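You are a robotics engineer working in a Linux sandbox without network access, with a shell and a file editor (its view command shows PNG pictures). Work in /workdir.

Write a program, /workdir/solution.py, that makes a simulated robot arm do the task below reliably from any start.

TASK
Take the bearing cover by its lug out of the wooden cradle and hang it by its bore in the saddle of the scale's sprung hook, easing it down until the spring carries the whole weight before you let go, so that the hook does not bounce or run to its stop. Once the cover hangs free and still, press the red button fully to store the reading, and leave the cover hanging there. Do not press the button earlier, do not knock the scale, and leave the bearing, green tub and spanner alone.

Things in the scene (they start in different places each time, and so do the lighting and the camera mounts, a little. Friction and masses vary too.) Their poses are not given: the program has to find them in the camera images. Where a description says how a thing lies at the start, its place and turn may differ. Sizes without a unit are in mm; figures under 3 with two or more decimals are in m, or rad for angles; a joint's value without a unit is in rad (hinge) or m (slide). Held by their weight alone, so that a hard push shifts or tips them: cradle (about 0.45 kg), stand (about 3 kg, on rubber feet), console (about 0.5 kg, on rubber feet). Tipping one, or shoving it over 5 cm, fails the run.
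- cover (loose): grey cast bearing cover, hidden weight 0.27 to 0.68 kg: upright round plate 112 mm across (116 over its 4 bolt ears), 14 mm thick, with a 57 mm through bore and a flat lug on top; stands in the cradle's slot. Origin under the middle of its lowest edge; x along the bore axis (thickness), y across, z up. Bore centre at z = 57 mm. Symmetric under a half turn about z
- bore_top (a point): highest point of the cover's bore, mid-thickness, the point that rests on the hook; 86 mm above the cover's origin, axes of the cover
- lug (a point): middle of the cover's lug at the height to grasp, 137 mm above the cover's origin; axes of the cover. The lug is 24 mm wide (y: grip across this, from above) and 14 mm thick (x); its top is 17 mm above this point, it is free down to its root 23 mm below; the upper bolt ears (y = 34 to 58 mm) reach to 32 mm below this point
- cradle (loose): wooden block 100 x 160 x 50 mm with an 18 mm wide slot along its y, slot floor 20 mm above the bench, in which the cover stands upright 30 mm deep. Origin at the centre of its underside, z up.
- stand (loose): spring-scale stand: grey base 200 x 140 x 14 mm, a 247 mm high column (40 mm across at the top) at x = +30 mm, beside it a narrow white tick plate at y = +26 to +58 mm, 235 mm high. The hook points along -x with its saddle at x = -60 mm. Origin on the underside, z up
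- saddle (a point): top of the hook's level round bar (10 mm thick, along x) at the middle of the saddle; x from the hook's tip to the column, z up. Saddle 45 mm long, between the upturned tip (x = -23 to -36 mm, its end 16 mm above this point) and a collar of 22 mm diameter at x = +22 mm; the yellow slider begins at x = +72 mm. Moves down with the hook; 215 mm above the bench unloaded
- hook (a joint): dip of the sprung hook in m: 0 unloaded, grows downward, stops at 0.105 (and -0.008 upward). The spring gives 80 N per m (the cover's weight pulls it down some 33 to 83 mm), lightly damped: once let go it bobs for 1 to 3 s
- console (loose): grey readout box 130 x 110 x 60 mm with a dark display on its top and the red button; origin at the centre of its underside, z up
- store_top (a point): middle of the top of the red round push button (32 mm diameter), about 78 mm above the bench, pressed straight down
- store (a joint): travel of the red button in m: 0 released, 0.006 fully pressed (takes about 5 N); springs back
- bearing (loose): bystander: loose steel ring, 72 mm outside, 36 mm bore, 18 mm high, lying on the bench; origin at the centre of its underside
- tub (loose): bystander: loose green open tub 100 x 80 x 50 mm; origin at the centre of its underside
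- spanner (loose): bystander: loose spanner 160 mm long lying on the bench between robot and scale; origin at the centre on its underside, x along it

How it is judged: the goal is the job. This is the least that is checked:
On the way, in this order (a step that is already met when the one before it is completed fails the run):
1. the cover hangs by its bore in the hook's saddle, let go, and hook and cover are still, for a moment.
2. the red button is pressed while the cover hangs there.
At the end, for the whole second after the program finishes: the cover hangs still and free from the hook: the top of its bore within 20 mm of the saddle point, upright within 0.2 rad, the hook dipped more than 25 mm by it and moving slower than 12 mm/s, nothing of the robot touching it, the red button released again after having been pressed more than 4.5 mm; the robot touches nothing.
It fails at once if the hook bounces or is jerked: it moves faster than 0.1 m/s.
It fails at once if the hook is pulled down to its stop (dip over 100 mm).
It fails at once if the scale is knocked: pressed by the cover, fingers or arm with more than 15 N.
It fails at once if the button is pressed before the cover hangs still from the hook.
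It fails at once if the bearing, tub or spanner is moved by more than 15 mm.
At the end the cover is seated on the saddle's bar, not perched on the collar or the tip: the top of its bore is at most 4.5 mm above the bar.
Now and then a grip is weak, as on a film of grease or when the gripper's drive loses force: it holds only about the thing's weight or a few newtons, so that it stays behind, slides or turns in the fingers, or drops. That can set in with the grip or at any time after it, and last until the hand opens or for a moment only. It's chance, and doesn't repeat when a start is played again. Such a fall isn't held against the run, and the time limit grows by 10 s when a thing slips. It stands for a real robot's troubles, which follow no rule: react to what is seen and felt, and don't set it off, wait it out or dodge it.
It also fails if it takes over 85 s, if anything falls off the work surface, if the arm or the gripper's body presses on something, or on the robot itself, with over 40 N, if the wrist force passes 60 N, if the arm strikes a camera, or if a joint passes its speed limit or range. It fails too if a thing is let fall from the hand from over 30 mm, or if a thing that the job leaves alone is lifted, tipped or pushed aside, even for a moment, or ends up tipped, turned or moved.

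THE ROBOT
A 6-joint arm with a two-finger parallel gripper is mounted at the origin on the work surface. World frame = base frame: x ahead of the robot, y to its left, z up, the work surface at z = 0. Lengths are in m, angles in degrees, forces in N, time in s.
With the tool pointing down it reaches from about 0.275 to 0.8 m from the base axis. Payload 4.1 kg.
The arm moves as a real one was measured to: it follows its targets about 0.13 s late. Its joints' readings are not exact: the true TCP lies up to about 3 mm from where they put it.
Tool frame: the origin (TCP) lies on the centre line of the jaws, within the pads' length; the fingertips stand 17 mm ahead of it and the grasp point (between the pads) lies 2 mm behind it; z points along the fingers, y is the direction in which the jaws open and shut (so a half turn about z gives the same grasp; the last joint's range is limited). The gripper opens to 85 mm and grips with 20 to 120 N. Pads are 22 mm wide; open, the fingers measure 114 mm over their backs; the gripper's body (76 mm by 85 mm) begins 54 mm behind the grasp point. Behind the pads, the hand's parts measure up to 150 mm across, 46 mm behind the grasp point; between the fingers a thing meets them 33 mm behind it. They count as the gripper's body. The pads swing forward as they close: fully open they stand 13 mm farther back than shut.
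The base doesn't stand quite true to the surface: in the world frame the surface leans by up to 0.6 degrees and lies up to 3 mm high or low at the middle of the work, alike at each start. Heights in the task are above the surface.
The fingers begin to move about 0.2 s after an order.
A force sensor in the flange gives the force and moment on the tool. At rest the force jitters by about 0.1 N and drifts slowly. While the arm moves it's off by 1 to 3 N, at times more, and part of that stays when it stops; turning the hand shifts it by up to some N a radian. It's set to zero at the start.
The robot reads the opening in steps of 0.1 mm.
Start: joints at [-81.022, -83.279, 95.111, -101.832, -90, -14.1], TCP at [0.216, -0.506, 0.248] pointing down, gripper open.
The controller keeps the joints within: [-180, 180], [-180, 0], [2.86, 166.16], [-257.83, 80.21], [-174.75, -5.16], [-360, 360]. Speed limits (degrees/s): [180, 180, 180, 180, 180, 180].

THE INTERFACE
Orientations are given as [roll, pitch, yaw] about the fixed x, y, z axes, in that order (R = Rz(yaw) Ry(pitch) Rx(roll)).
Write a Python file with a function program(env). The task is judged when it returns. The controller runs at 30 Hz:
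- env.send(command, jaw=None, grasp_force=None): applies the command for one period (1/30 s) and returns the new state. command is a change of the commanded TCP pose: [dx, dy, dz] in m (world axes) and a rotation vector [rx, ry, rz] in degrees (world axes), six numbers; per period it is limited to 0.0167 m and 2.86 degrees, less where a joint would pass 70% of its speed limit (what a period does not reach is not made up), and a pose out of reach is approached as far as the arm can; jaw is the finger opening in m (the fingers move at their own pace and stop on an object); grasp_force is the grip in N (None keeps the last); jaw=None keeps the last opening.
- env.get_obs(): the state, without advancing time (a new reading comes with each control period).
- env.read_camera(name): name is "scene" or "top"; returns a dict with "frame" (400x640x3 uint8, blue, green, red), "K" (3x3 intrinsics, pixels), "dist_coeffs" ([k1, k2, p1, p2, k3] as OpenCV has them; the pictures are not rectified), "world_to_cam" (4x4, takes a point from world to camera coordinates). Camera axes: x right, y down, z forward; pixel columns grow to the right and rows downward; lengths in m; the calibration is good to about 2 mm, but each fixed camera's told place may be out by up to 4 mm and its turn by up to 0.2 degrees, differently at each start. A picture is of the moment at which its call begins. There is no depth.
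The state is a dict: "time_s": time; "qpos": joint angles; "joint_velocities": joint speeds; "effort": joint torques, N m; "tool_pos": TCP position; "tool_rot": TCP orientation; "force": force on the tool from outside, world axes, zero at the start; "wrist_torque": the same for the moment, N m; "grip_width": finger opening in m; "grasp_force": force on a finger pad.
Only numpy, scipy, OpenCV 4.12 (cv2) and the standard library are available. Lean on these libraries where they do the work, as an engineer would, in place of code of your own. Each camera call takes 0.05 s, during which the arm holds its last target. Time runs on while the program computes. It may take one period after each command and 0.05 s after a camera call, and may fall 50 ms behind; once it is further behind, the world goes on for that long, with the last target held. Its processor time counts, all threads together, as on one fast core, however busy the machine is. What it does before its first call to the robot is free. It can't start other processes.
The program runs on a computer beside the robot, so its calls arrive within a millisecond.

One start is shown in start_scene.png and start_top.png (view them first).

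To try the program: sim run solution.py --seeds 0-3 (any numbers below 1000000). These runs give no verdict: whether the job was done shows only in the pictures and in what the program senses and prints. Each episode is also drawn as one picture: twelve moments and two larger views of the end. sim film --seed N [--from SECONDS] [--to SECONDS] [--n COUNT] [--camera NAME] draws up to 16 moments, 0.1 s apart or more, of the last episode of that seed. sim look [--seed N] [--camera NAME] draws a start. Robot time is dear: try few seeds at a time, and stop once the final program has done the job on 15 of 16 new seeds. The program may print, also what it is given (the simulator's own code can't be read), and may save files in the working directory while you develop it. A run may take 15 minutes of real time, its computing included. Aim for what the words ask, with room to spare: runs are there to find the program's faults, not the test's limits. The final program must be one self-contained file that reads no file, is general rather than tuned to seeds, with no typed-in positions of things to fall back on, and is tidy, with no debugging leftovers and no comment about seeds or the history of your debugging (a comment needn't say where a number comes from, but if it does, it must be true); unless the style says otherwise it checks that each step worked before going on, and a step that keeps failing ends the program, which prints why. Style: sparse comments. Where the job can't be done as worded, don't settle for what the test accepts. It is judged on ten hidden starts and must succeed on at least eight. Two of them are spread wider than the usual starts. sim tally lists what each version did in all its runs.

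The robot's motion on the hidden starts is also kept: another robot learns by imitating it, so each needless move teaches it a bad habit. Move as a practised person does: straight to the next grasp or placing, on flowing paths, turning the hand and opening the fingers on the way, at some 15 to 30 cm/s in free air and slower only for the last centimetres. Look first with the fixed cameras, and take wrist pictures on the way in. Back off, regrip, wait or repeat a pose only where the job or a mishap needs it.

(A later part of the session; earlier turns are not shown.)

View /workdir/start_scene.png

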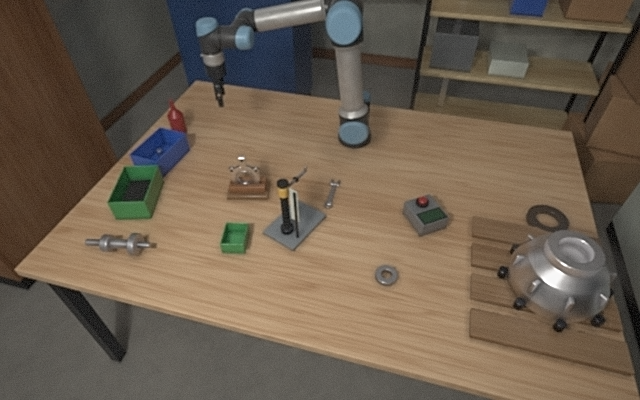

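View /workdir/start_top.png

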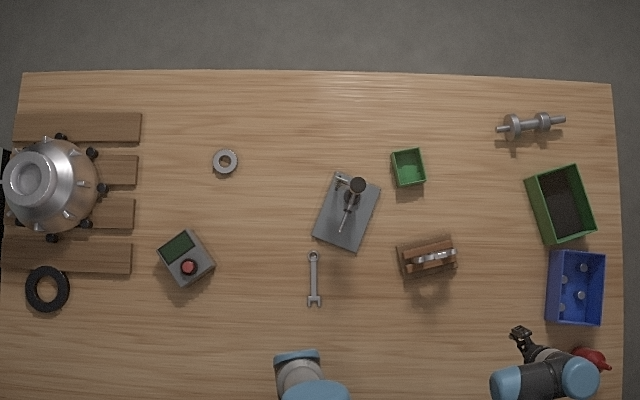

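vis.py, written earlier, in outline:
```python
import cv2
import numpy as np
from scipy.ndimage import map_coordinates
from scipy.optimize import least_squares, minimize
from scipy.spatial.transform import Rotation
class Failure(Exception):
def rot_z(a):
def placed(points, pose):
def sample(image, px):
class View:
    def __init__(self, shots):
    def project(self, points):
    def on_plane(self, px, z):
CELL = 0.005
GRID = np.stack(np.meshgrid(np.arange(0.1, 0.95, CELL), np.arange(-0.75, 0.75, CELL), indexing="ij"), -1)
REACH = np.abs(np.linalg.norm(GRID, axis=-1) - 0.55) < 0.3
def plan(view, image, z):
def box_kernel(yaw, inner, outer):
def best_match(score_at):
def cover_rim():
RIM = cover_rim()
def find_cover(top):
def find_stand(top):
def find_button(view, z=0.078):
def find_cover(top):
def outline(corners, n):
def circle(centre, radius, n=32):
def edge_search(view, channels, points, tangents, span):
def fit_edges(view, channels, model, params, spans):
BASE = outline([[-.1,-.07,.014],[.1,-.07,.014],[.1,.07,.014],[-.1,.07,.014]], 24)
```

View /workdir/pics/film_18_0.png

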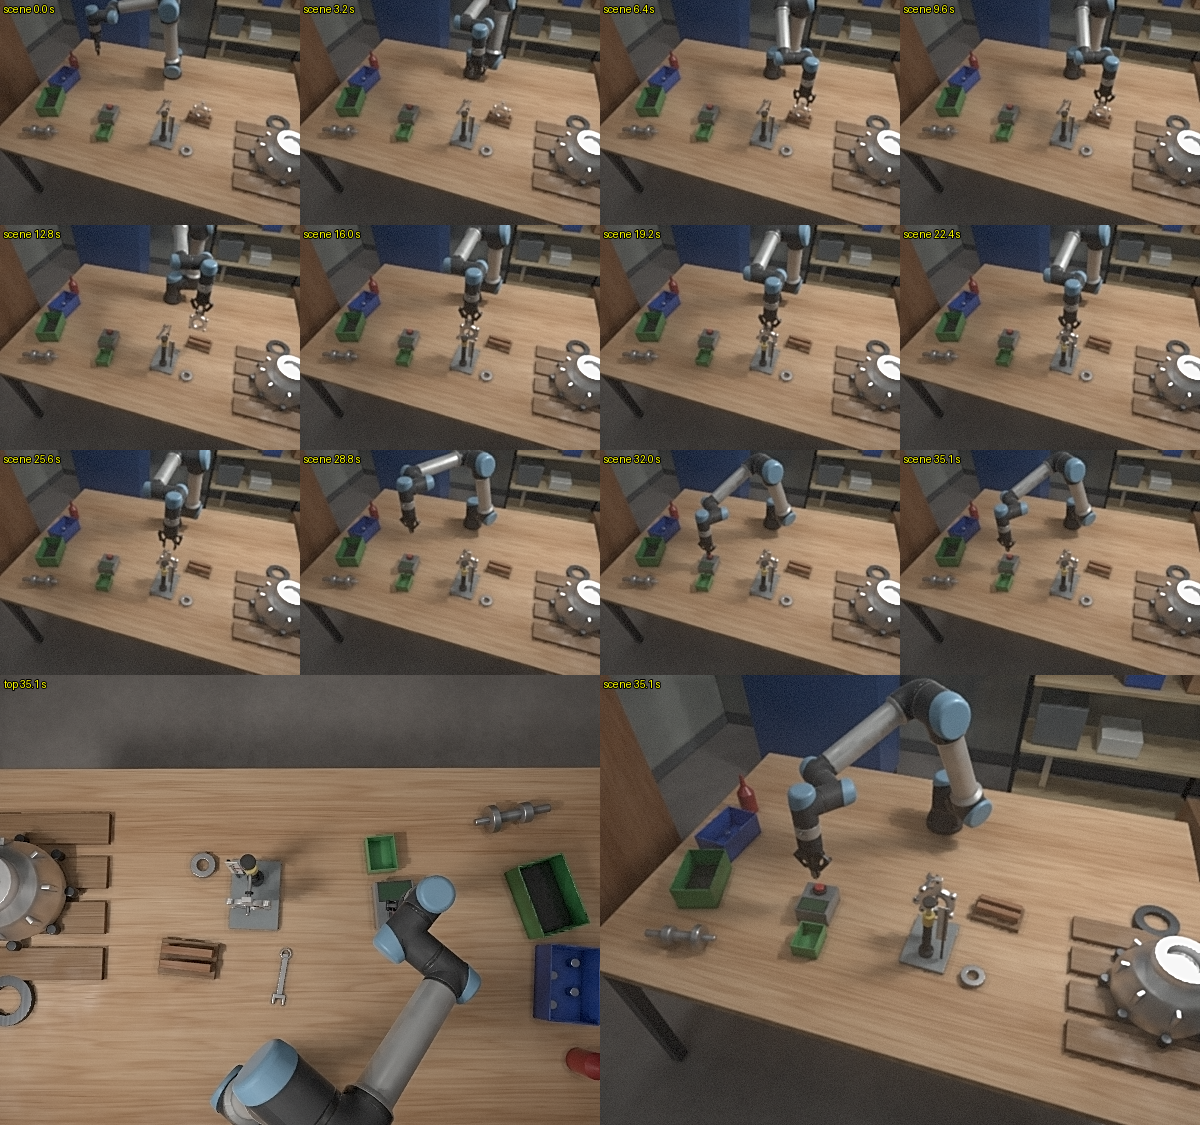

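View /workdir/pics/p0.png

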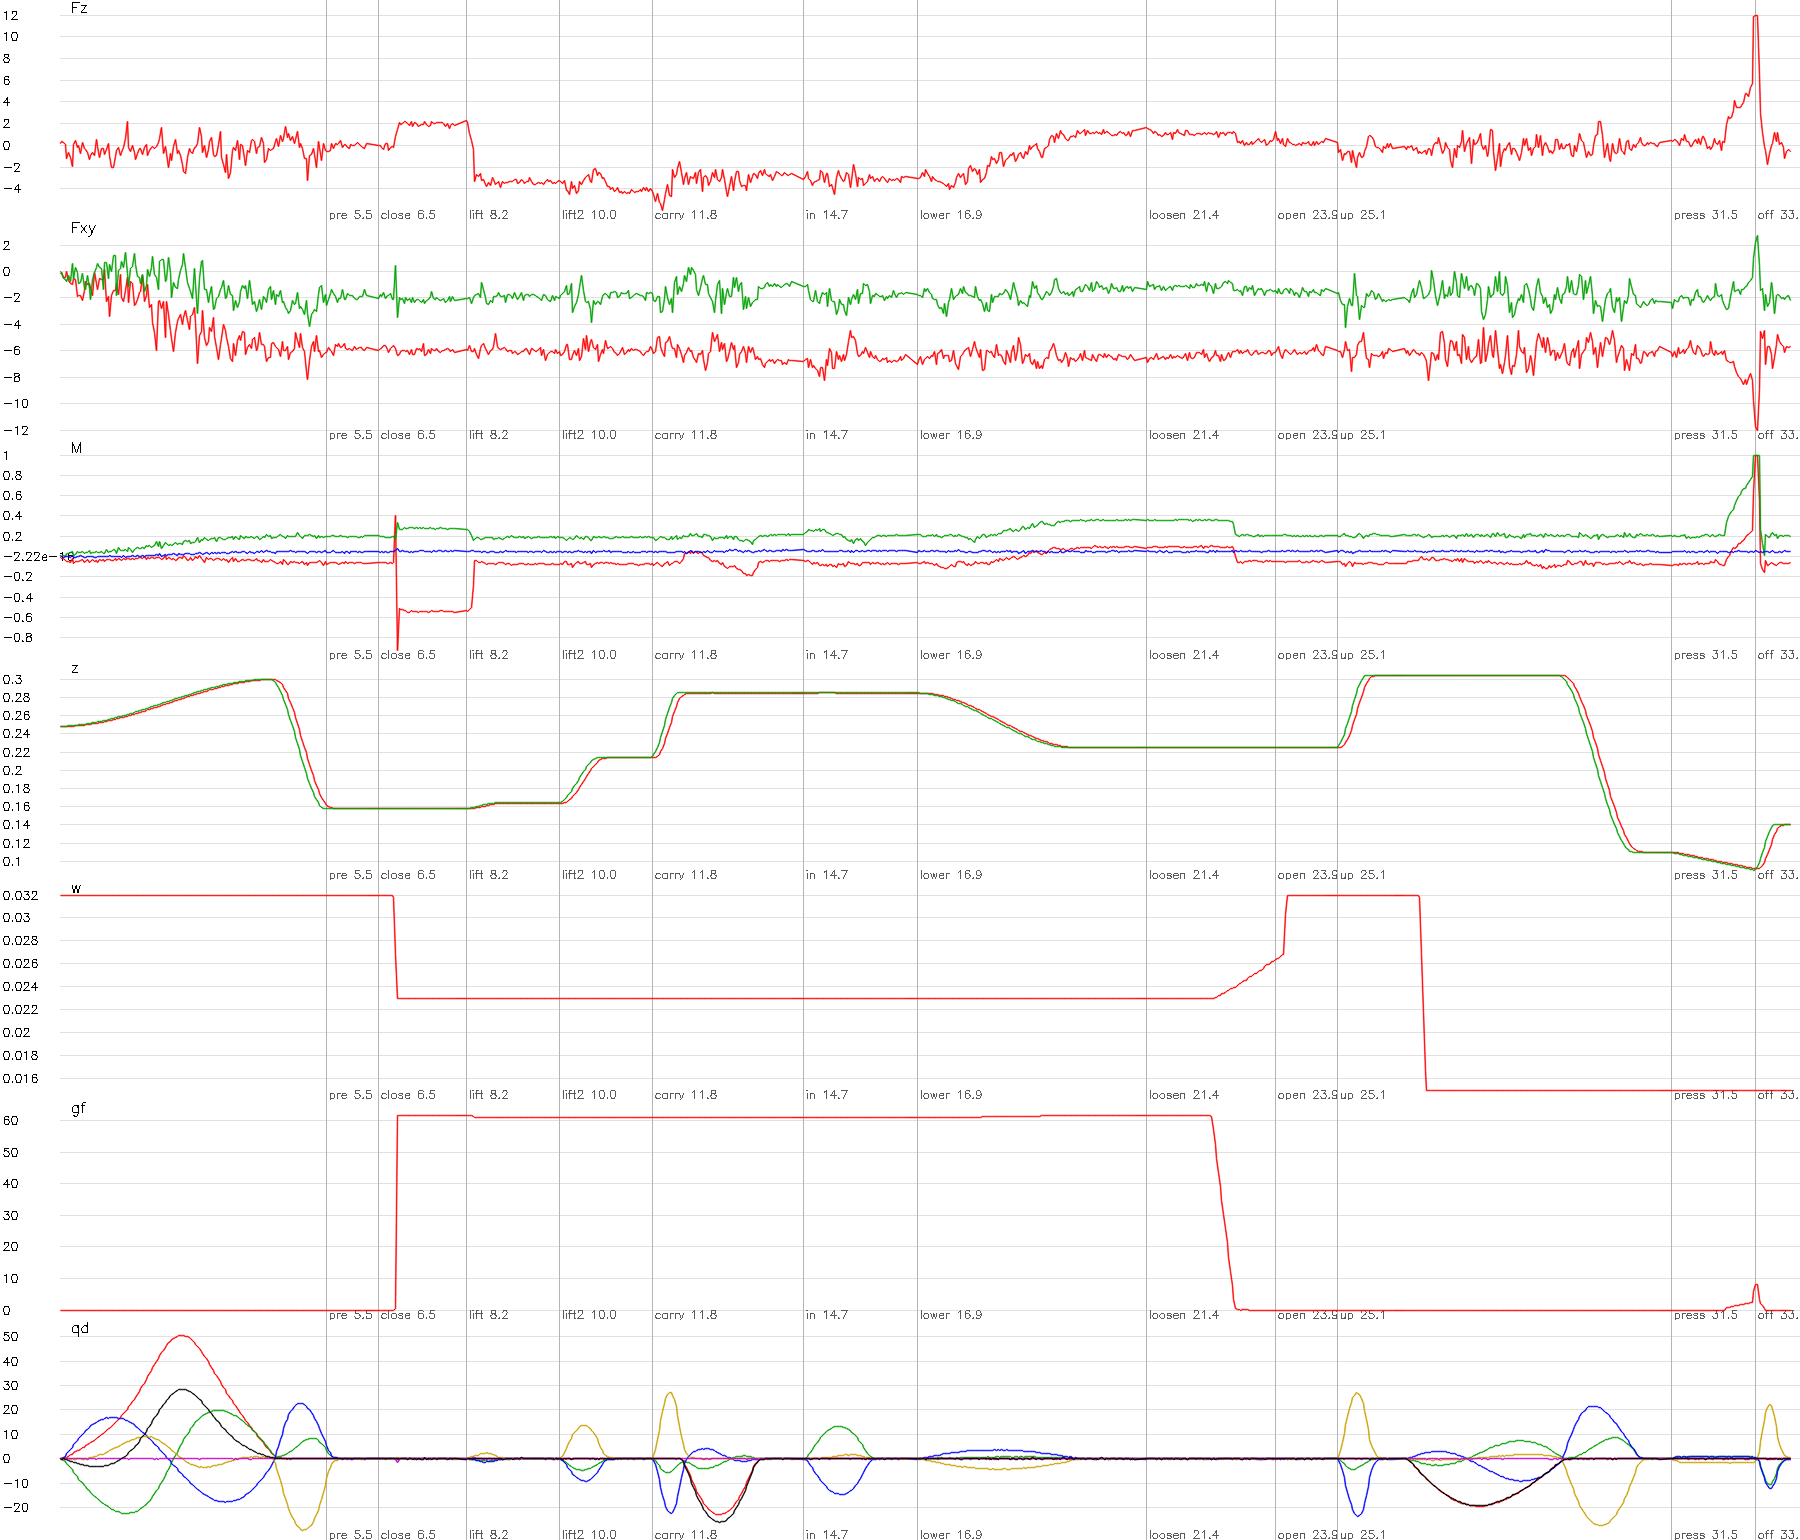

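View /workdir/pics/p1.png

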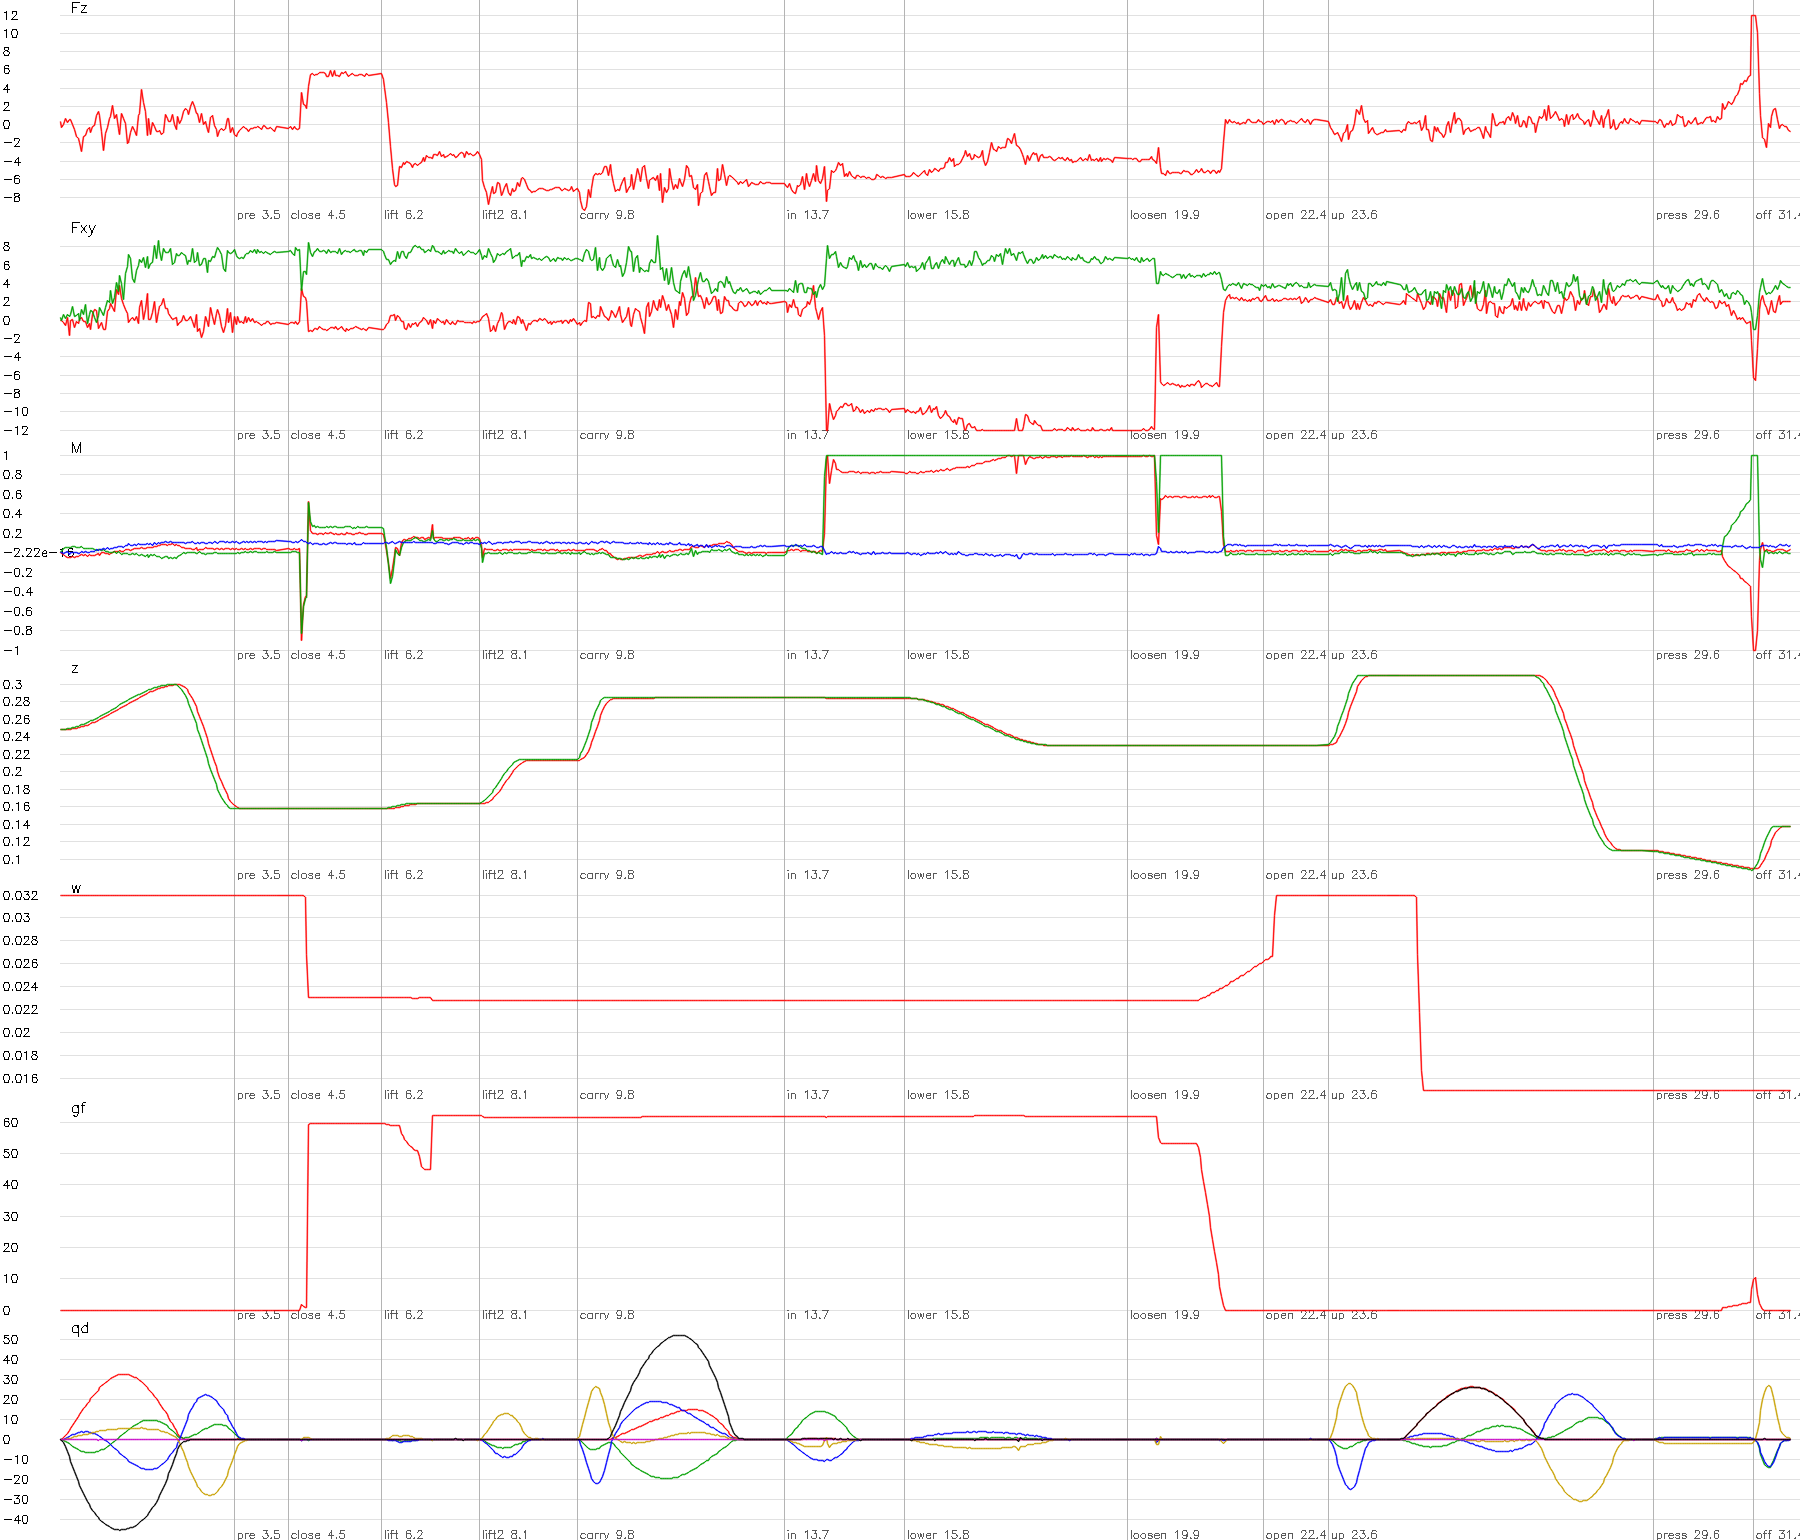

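```bash
cd /workdir; cat > snaps.py <<'E'
import pickle,sys
from vis import *
rows=[]
for f in sys.argv[1:]:
    log,pics=pickle.load(open(f,'rb'))[:2]
    for cam in('scene','top'):
        r=[]
        for name,obs,sh in pics[1:8]:
            v=View(sh[cam]); u=v.project(obs['tool_pos']+[0,0,.06 if cam=='scene' else .12]).astype(int)
            im=cv2.getRectSubPix(v.bgr,(90,150),(float(u[0]),float(u[1]))).astype(np.uint8)
            im=cv2.resize(im,None,fx=3,fy=3,interpolation=cv2.INTER_CUBIC); cv2.putText(im,name,(3,12),0,.5,(0,255,255)); r.append(im)
        rows.append(np.hstack(r))
cv2.imwrite('pics/s.png',np.vstack(rows))
E
python3 snaps.py logs/e0.pkl logs/e1.pkl
```

View /workdir/pics/s.png

View /workdir/pics/film_18_1.png

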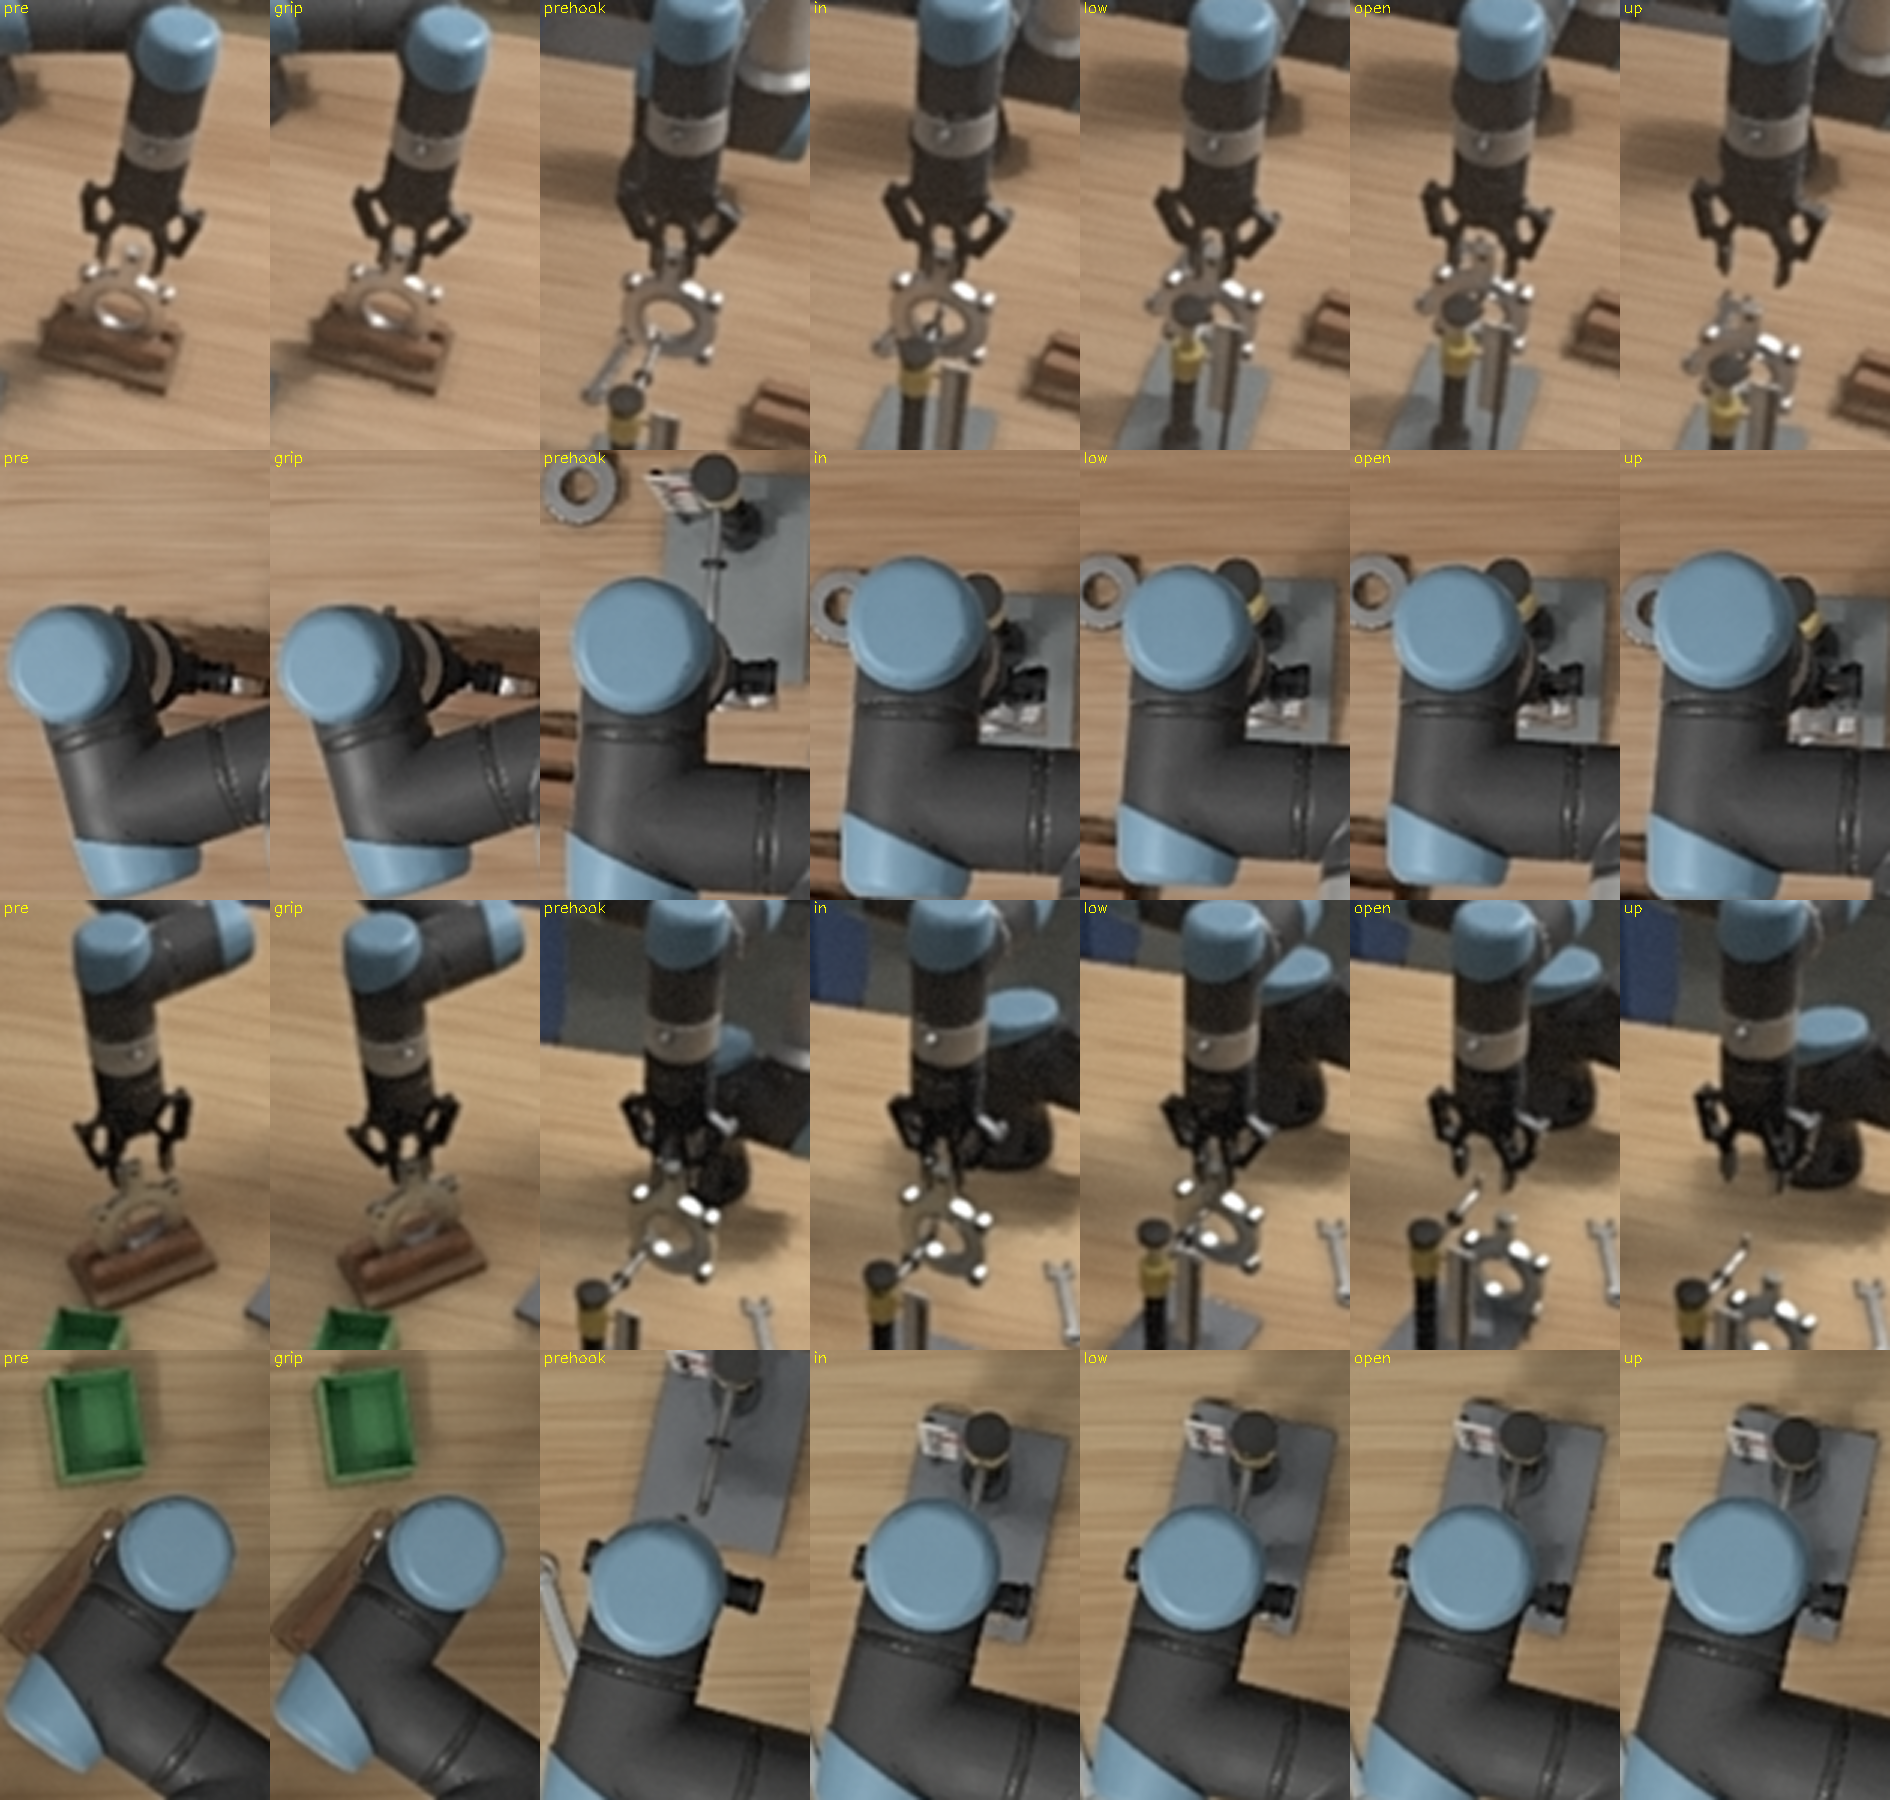

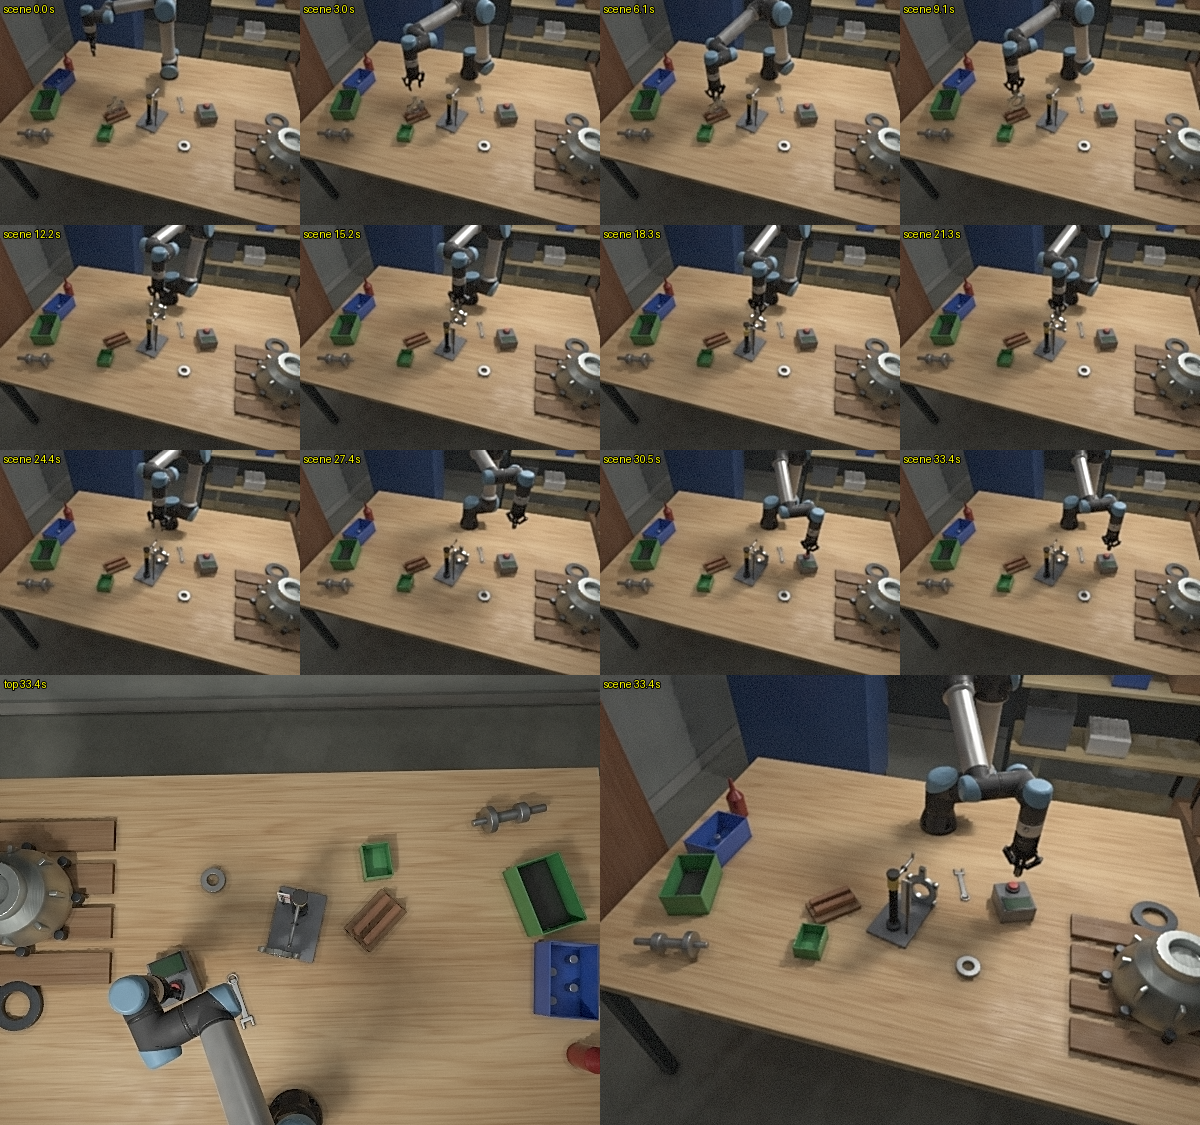

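```bash
cd /workdir; cat > t3.py <<'E'
import pickle,sys,glob
from vis import *
np.set_printoptions(suppress=True,linewidth=200,precision=2)
for f in sys.argv[1:]:
    log,pics=pickle.load(open(f,'rb'))[:2]
    D=[]
    for name,obs,sh in pics[1:]:
        v=View(sh['top']); P=obs['tool_pos']
        blue=v.bgr[...,0]-v.bgr[...,2]
        m=(blue>20).astype(np.uint8); n,lab,st,cen=cv2.connectedComponentsWithStats(m)
        u=v.project(P+[0,0,.3]); i=1+np.argmin(np.linalg.norm(cen[1:]-u,axis=1))
        c0=v.on_plane(cen[i],P[2]+.3)
        p,q=fit_edges(v,[blue],lambda u:circle([u[0],u[1],P[2]+.3],u[2],48),np.r_[c0[:2],.039],[4,2])
        pl,ql=fit_edges(v,[v.light],lambda u:circle([u[0],u[1],P[2]+.3],u[2],48),p,[1.5])
        ray=(p[:2]-v.eye[:2])/(P[2]+.3-v.eye[2])
        print(name,P*1e3,(c0-P)[:2]*1e3,(p[:2]-P[:2])*1e3,round(p[2]*1e3,2),round(q,2),(pl[:2]-P[:2])*1e3,round(pl[2]*1e3,2),round(ql,2),ray, obs['tool_rot'])
        D.append((p[:2]-P[:2],ray))
    A=np.vstack([np.c_[np.eye(2),-r] for d,r in D]); b=np.hstack([d for d,r in D]); x=np.linalg.lstsq(A,b,rcond=None)[0]; print('off,dh',x*1e3,(A@x-b)*1e3)
E
python3 t3.py logs/e0.pkl logs/e1.pkl; python3 plot.py logs/e0.pkl pics/p0.png 14 26;  python3 plot.py logs/e1.pkl pics/p1.png 4 14
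```

View /workdir/pics/p0.png

View /workdir/pics/p1.png

```text
pre [437.32 280.72 158.  ] [ 3.31 -2.41] [ 4.96 -2.03] 38.87 0.71 [ 6.46 -4.17] 38.69 0.6 [-0.03 -0.32] [180.    0.   -5.9]
grip [437.4  280.61 158.11] [ 3.13 -2.24] [ 5.11 -2.21] 39.09 0.62 [ 6.39 -4.12] 38.74 0.58 [-0.03 -0.32] [179.98  -0.02  -5.91]
prehook [494.37 103.18 284.76] [ 1.65 -1.73] [ 2.85 -1.22] 37.68 0.79 [ 2.78 -2.24] 38.54 0.92 [-0.1  -0.15] [180.     0.04  -2.76]
in [574.28  99.33 284.72] [ 1.32 -1.47] [ 2.78 -1.82] 37.86 0.85 [ 3.07 -2.59] 38.82 0.88 [-0.19 -0.14] [-180.      0.04   -2.76]
low [574.35  99.38 224.59] [ 1.31 -1.22] [ 2.75 -1.45] 37.67 0.83 [ 2.69 -2.31] 38.63 0.92 [-0.18 -0.14] [-179.99    0.     -2.76]
open [574.37  99.33 224.56] [ 1.27 -1.16] [ 2.64 -1.62] 37.8 0.73 [ 2.68 -2.43] 38.68 0.94 [-0.18 -0.13] [180.    -0.    -2.76]
up [574.37  99.33 304.55] [ 1.  -1.3] [ 2.5 -2. ] 37.97 0.83 [ 2.81 -2.65] 38.96 0.83 [-0.2  -0.15] [180.    -0.    -2.76]
btn [ 555. -300.  110.] [-0.42  3.39] [1.12 1.31] 38.09 0.9 [1.05 1.54] 38.75 0.77 [-0.14  0.28] [-180.      0.     -2.76]
off,dh [ 4.   -0.45 -6.97] [-1.14 -0.63 -1.3  -0.44  0.47 -0.28 -0.14  0.37 -0.01  0.05  0.1   0.23  0.11  0.51  1.91  0.17]
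pre [ 533.64 -228.85  157.99] [-6.58  7.89] [-5.01  6.57] 37.9 1.0 [-4.98  6.19] 38.31 0.83 [-0.13  0.22] [-180.     -0.     44.92]
grip [ 533.8  -228.96  158.47] [-6.85  8.08] [-5.33  6.85] 37.95 0.96 [-5.22  6.46] 38.28 0.81 [-0.13  0.22] [179.94  -0.01  44.93]
prehook [380.92  32.12 284.55] [-4.59  4.46] [-3.4   4.32] 37.58 0.67 [-2.65  3.28] 38.49 0.9 [ 0.03 -0.06] [-180.      0.08  -14.24]
in [457.55  12.76 283.98] [-3.99  3.4 ] [-3.3   4.32] 37.05 0.9 [-3.    3.34] 38.12 0.88 [-0.06 -0.03] [180.     0.28 -14.23]
low [457.33  12.85 229.68] [-4.06  3.62] [-3.17  4.41] 37.16 0.81 [-2.99  3.97] 37.97 0.71 [-0.06 -0.03] [180.     0.3  -14.22]
open [458.69  12.39 230.75] [-5.5   3.95] [-4.71  4.88] 37.04 0.88 [-4.35  4.23] 38.06 0.77 [-0.06 -0.03] [180.    -0.   -14.24]
up [458.69  12.38 310.74] [-5.54  3.63] [-4.54  4.24] 37.22 0.85 [-4.45  4.53] 37.55 0.73 [-0.06 -0.03] [180.    -0.   -14.24]
btn [360. 325. 110.] [-3.29  1.46] [-1.99  3.13] 38.17 0.67 [-1.36  1.98] 38.6 0.62 [ 0.04 -0.33] [180.     0.   -14.24]
off,dh [-3.51  4.93 -7.88] [ 0.48  0.06  0.79 -0.22  0.11  0.16 -0.7   0.34 -0.79  0.27  0.75 -0.21  0.53  0.42 -1.18 -0.82]
```

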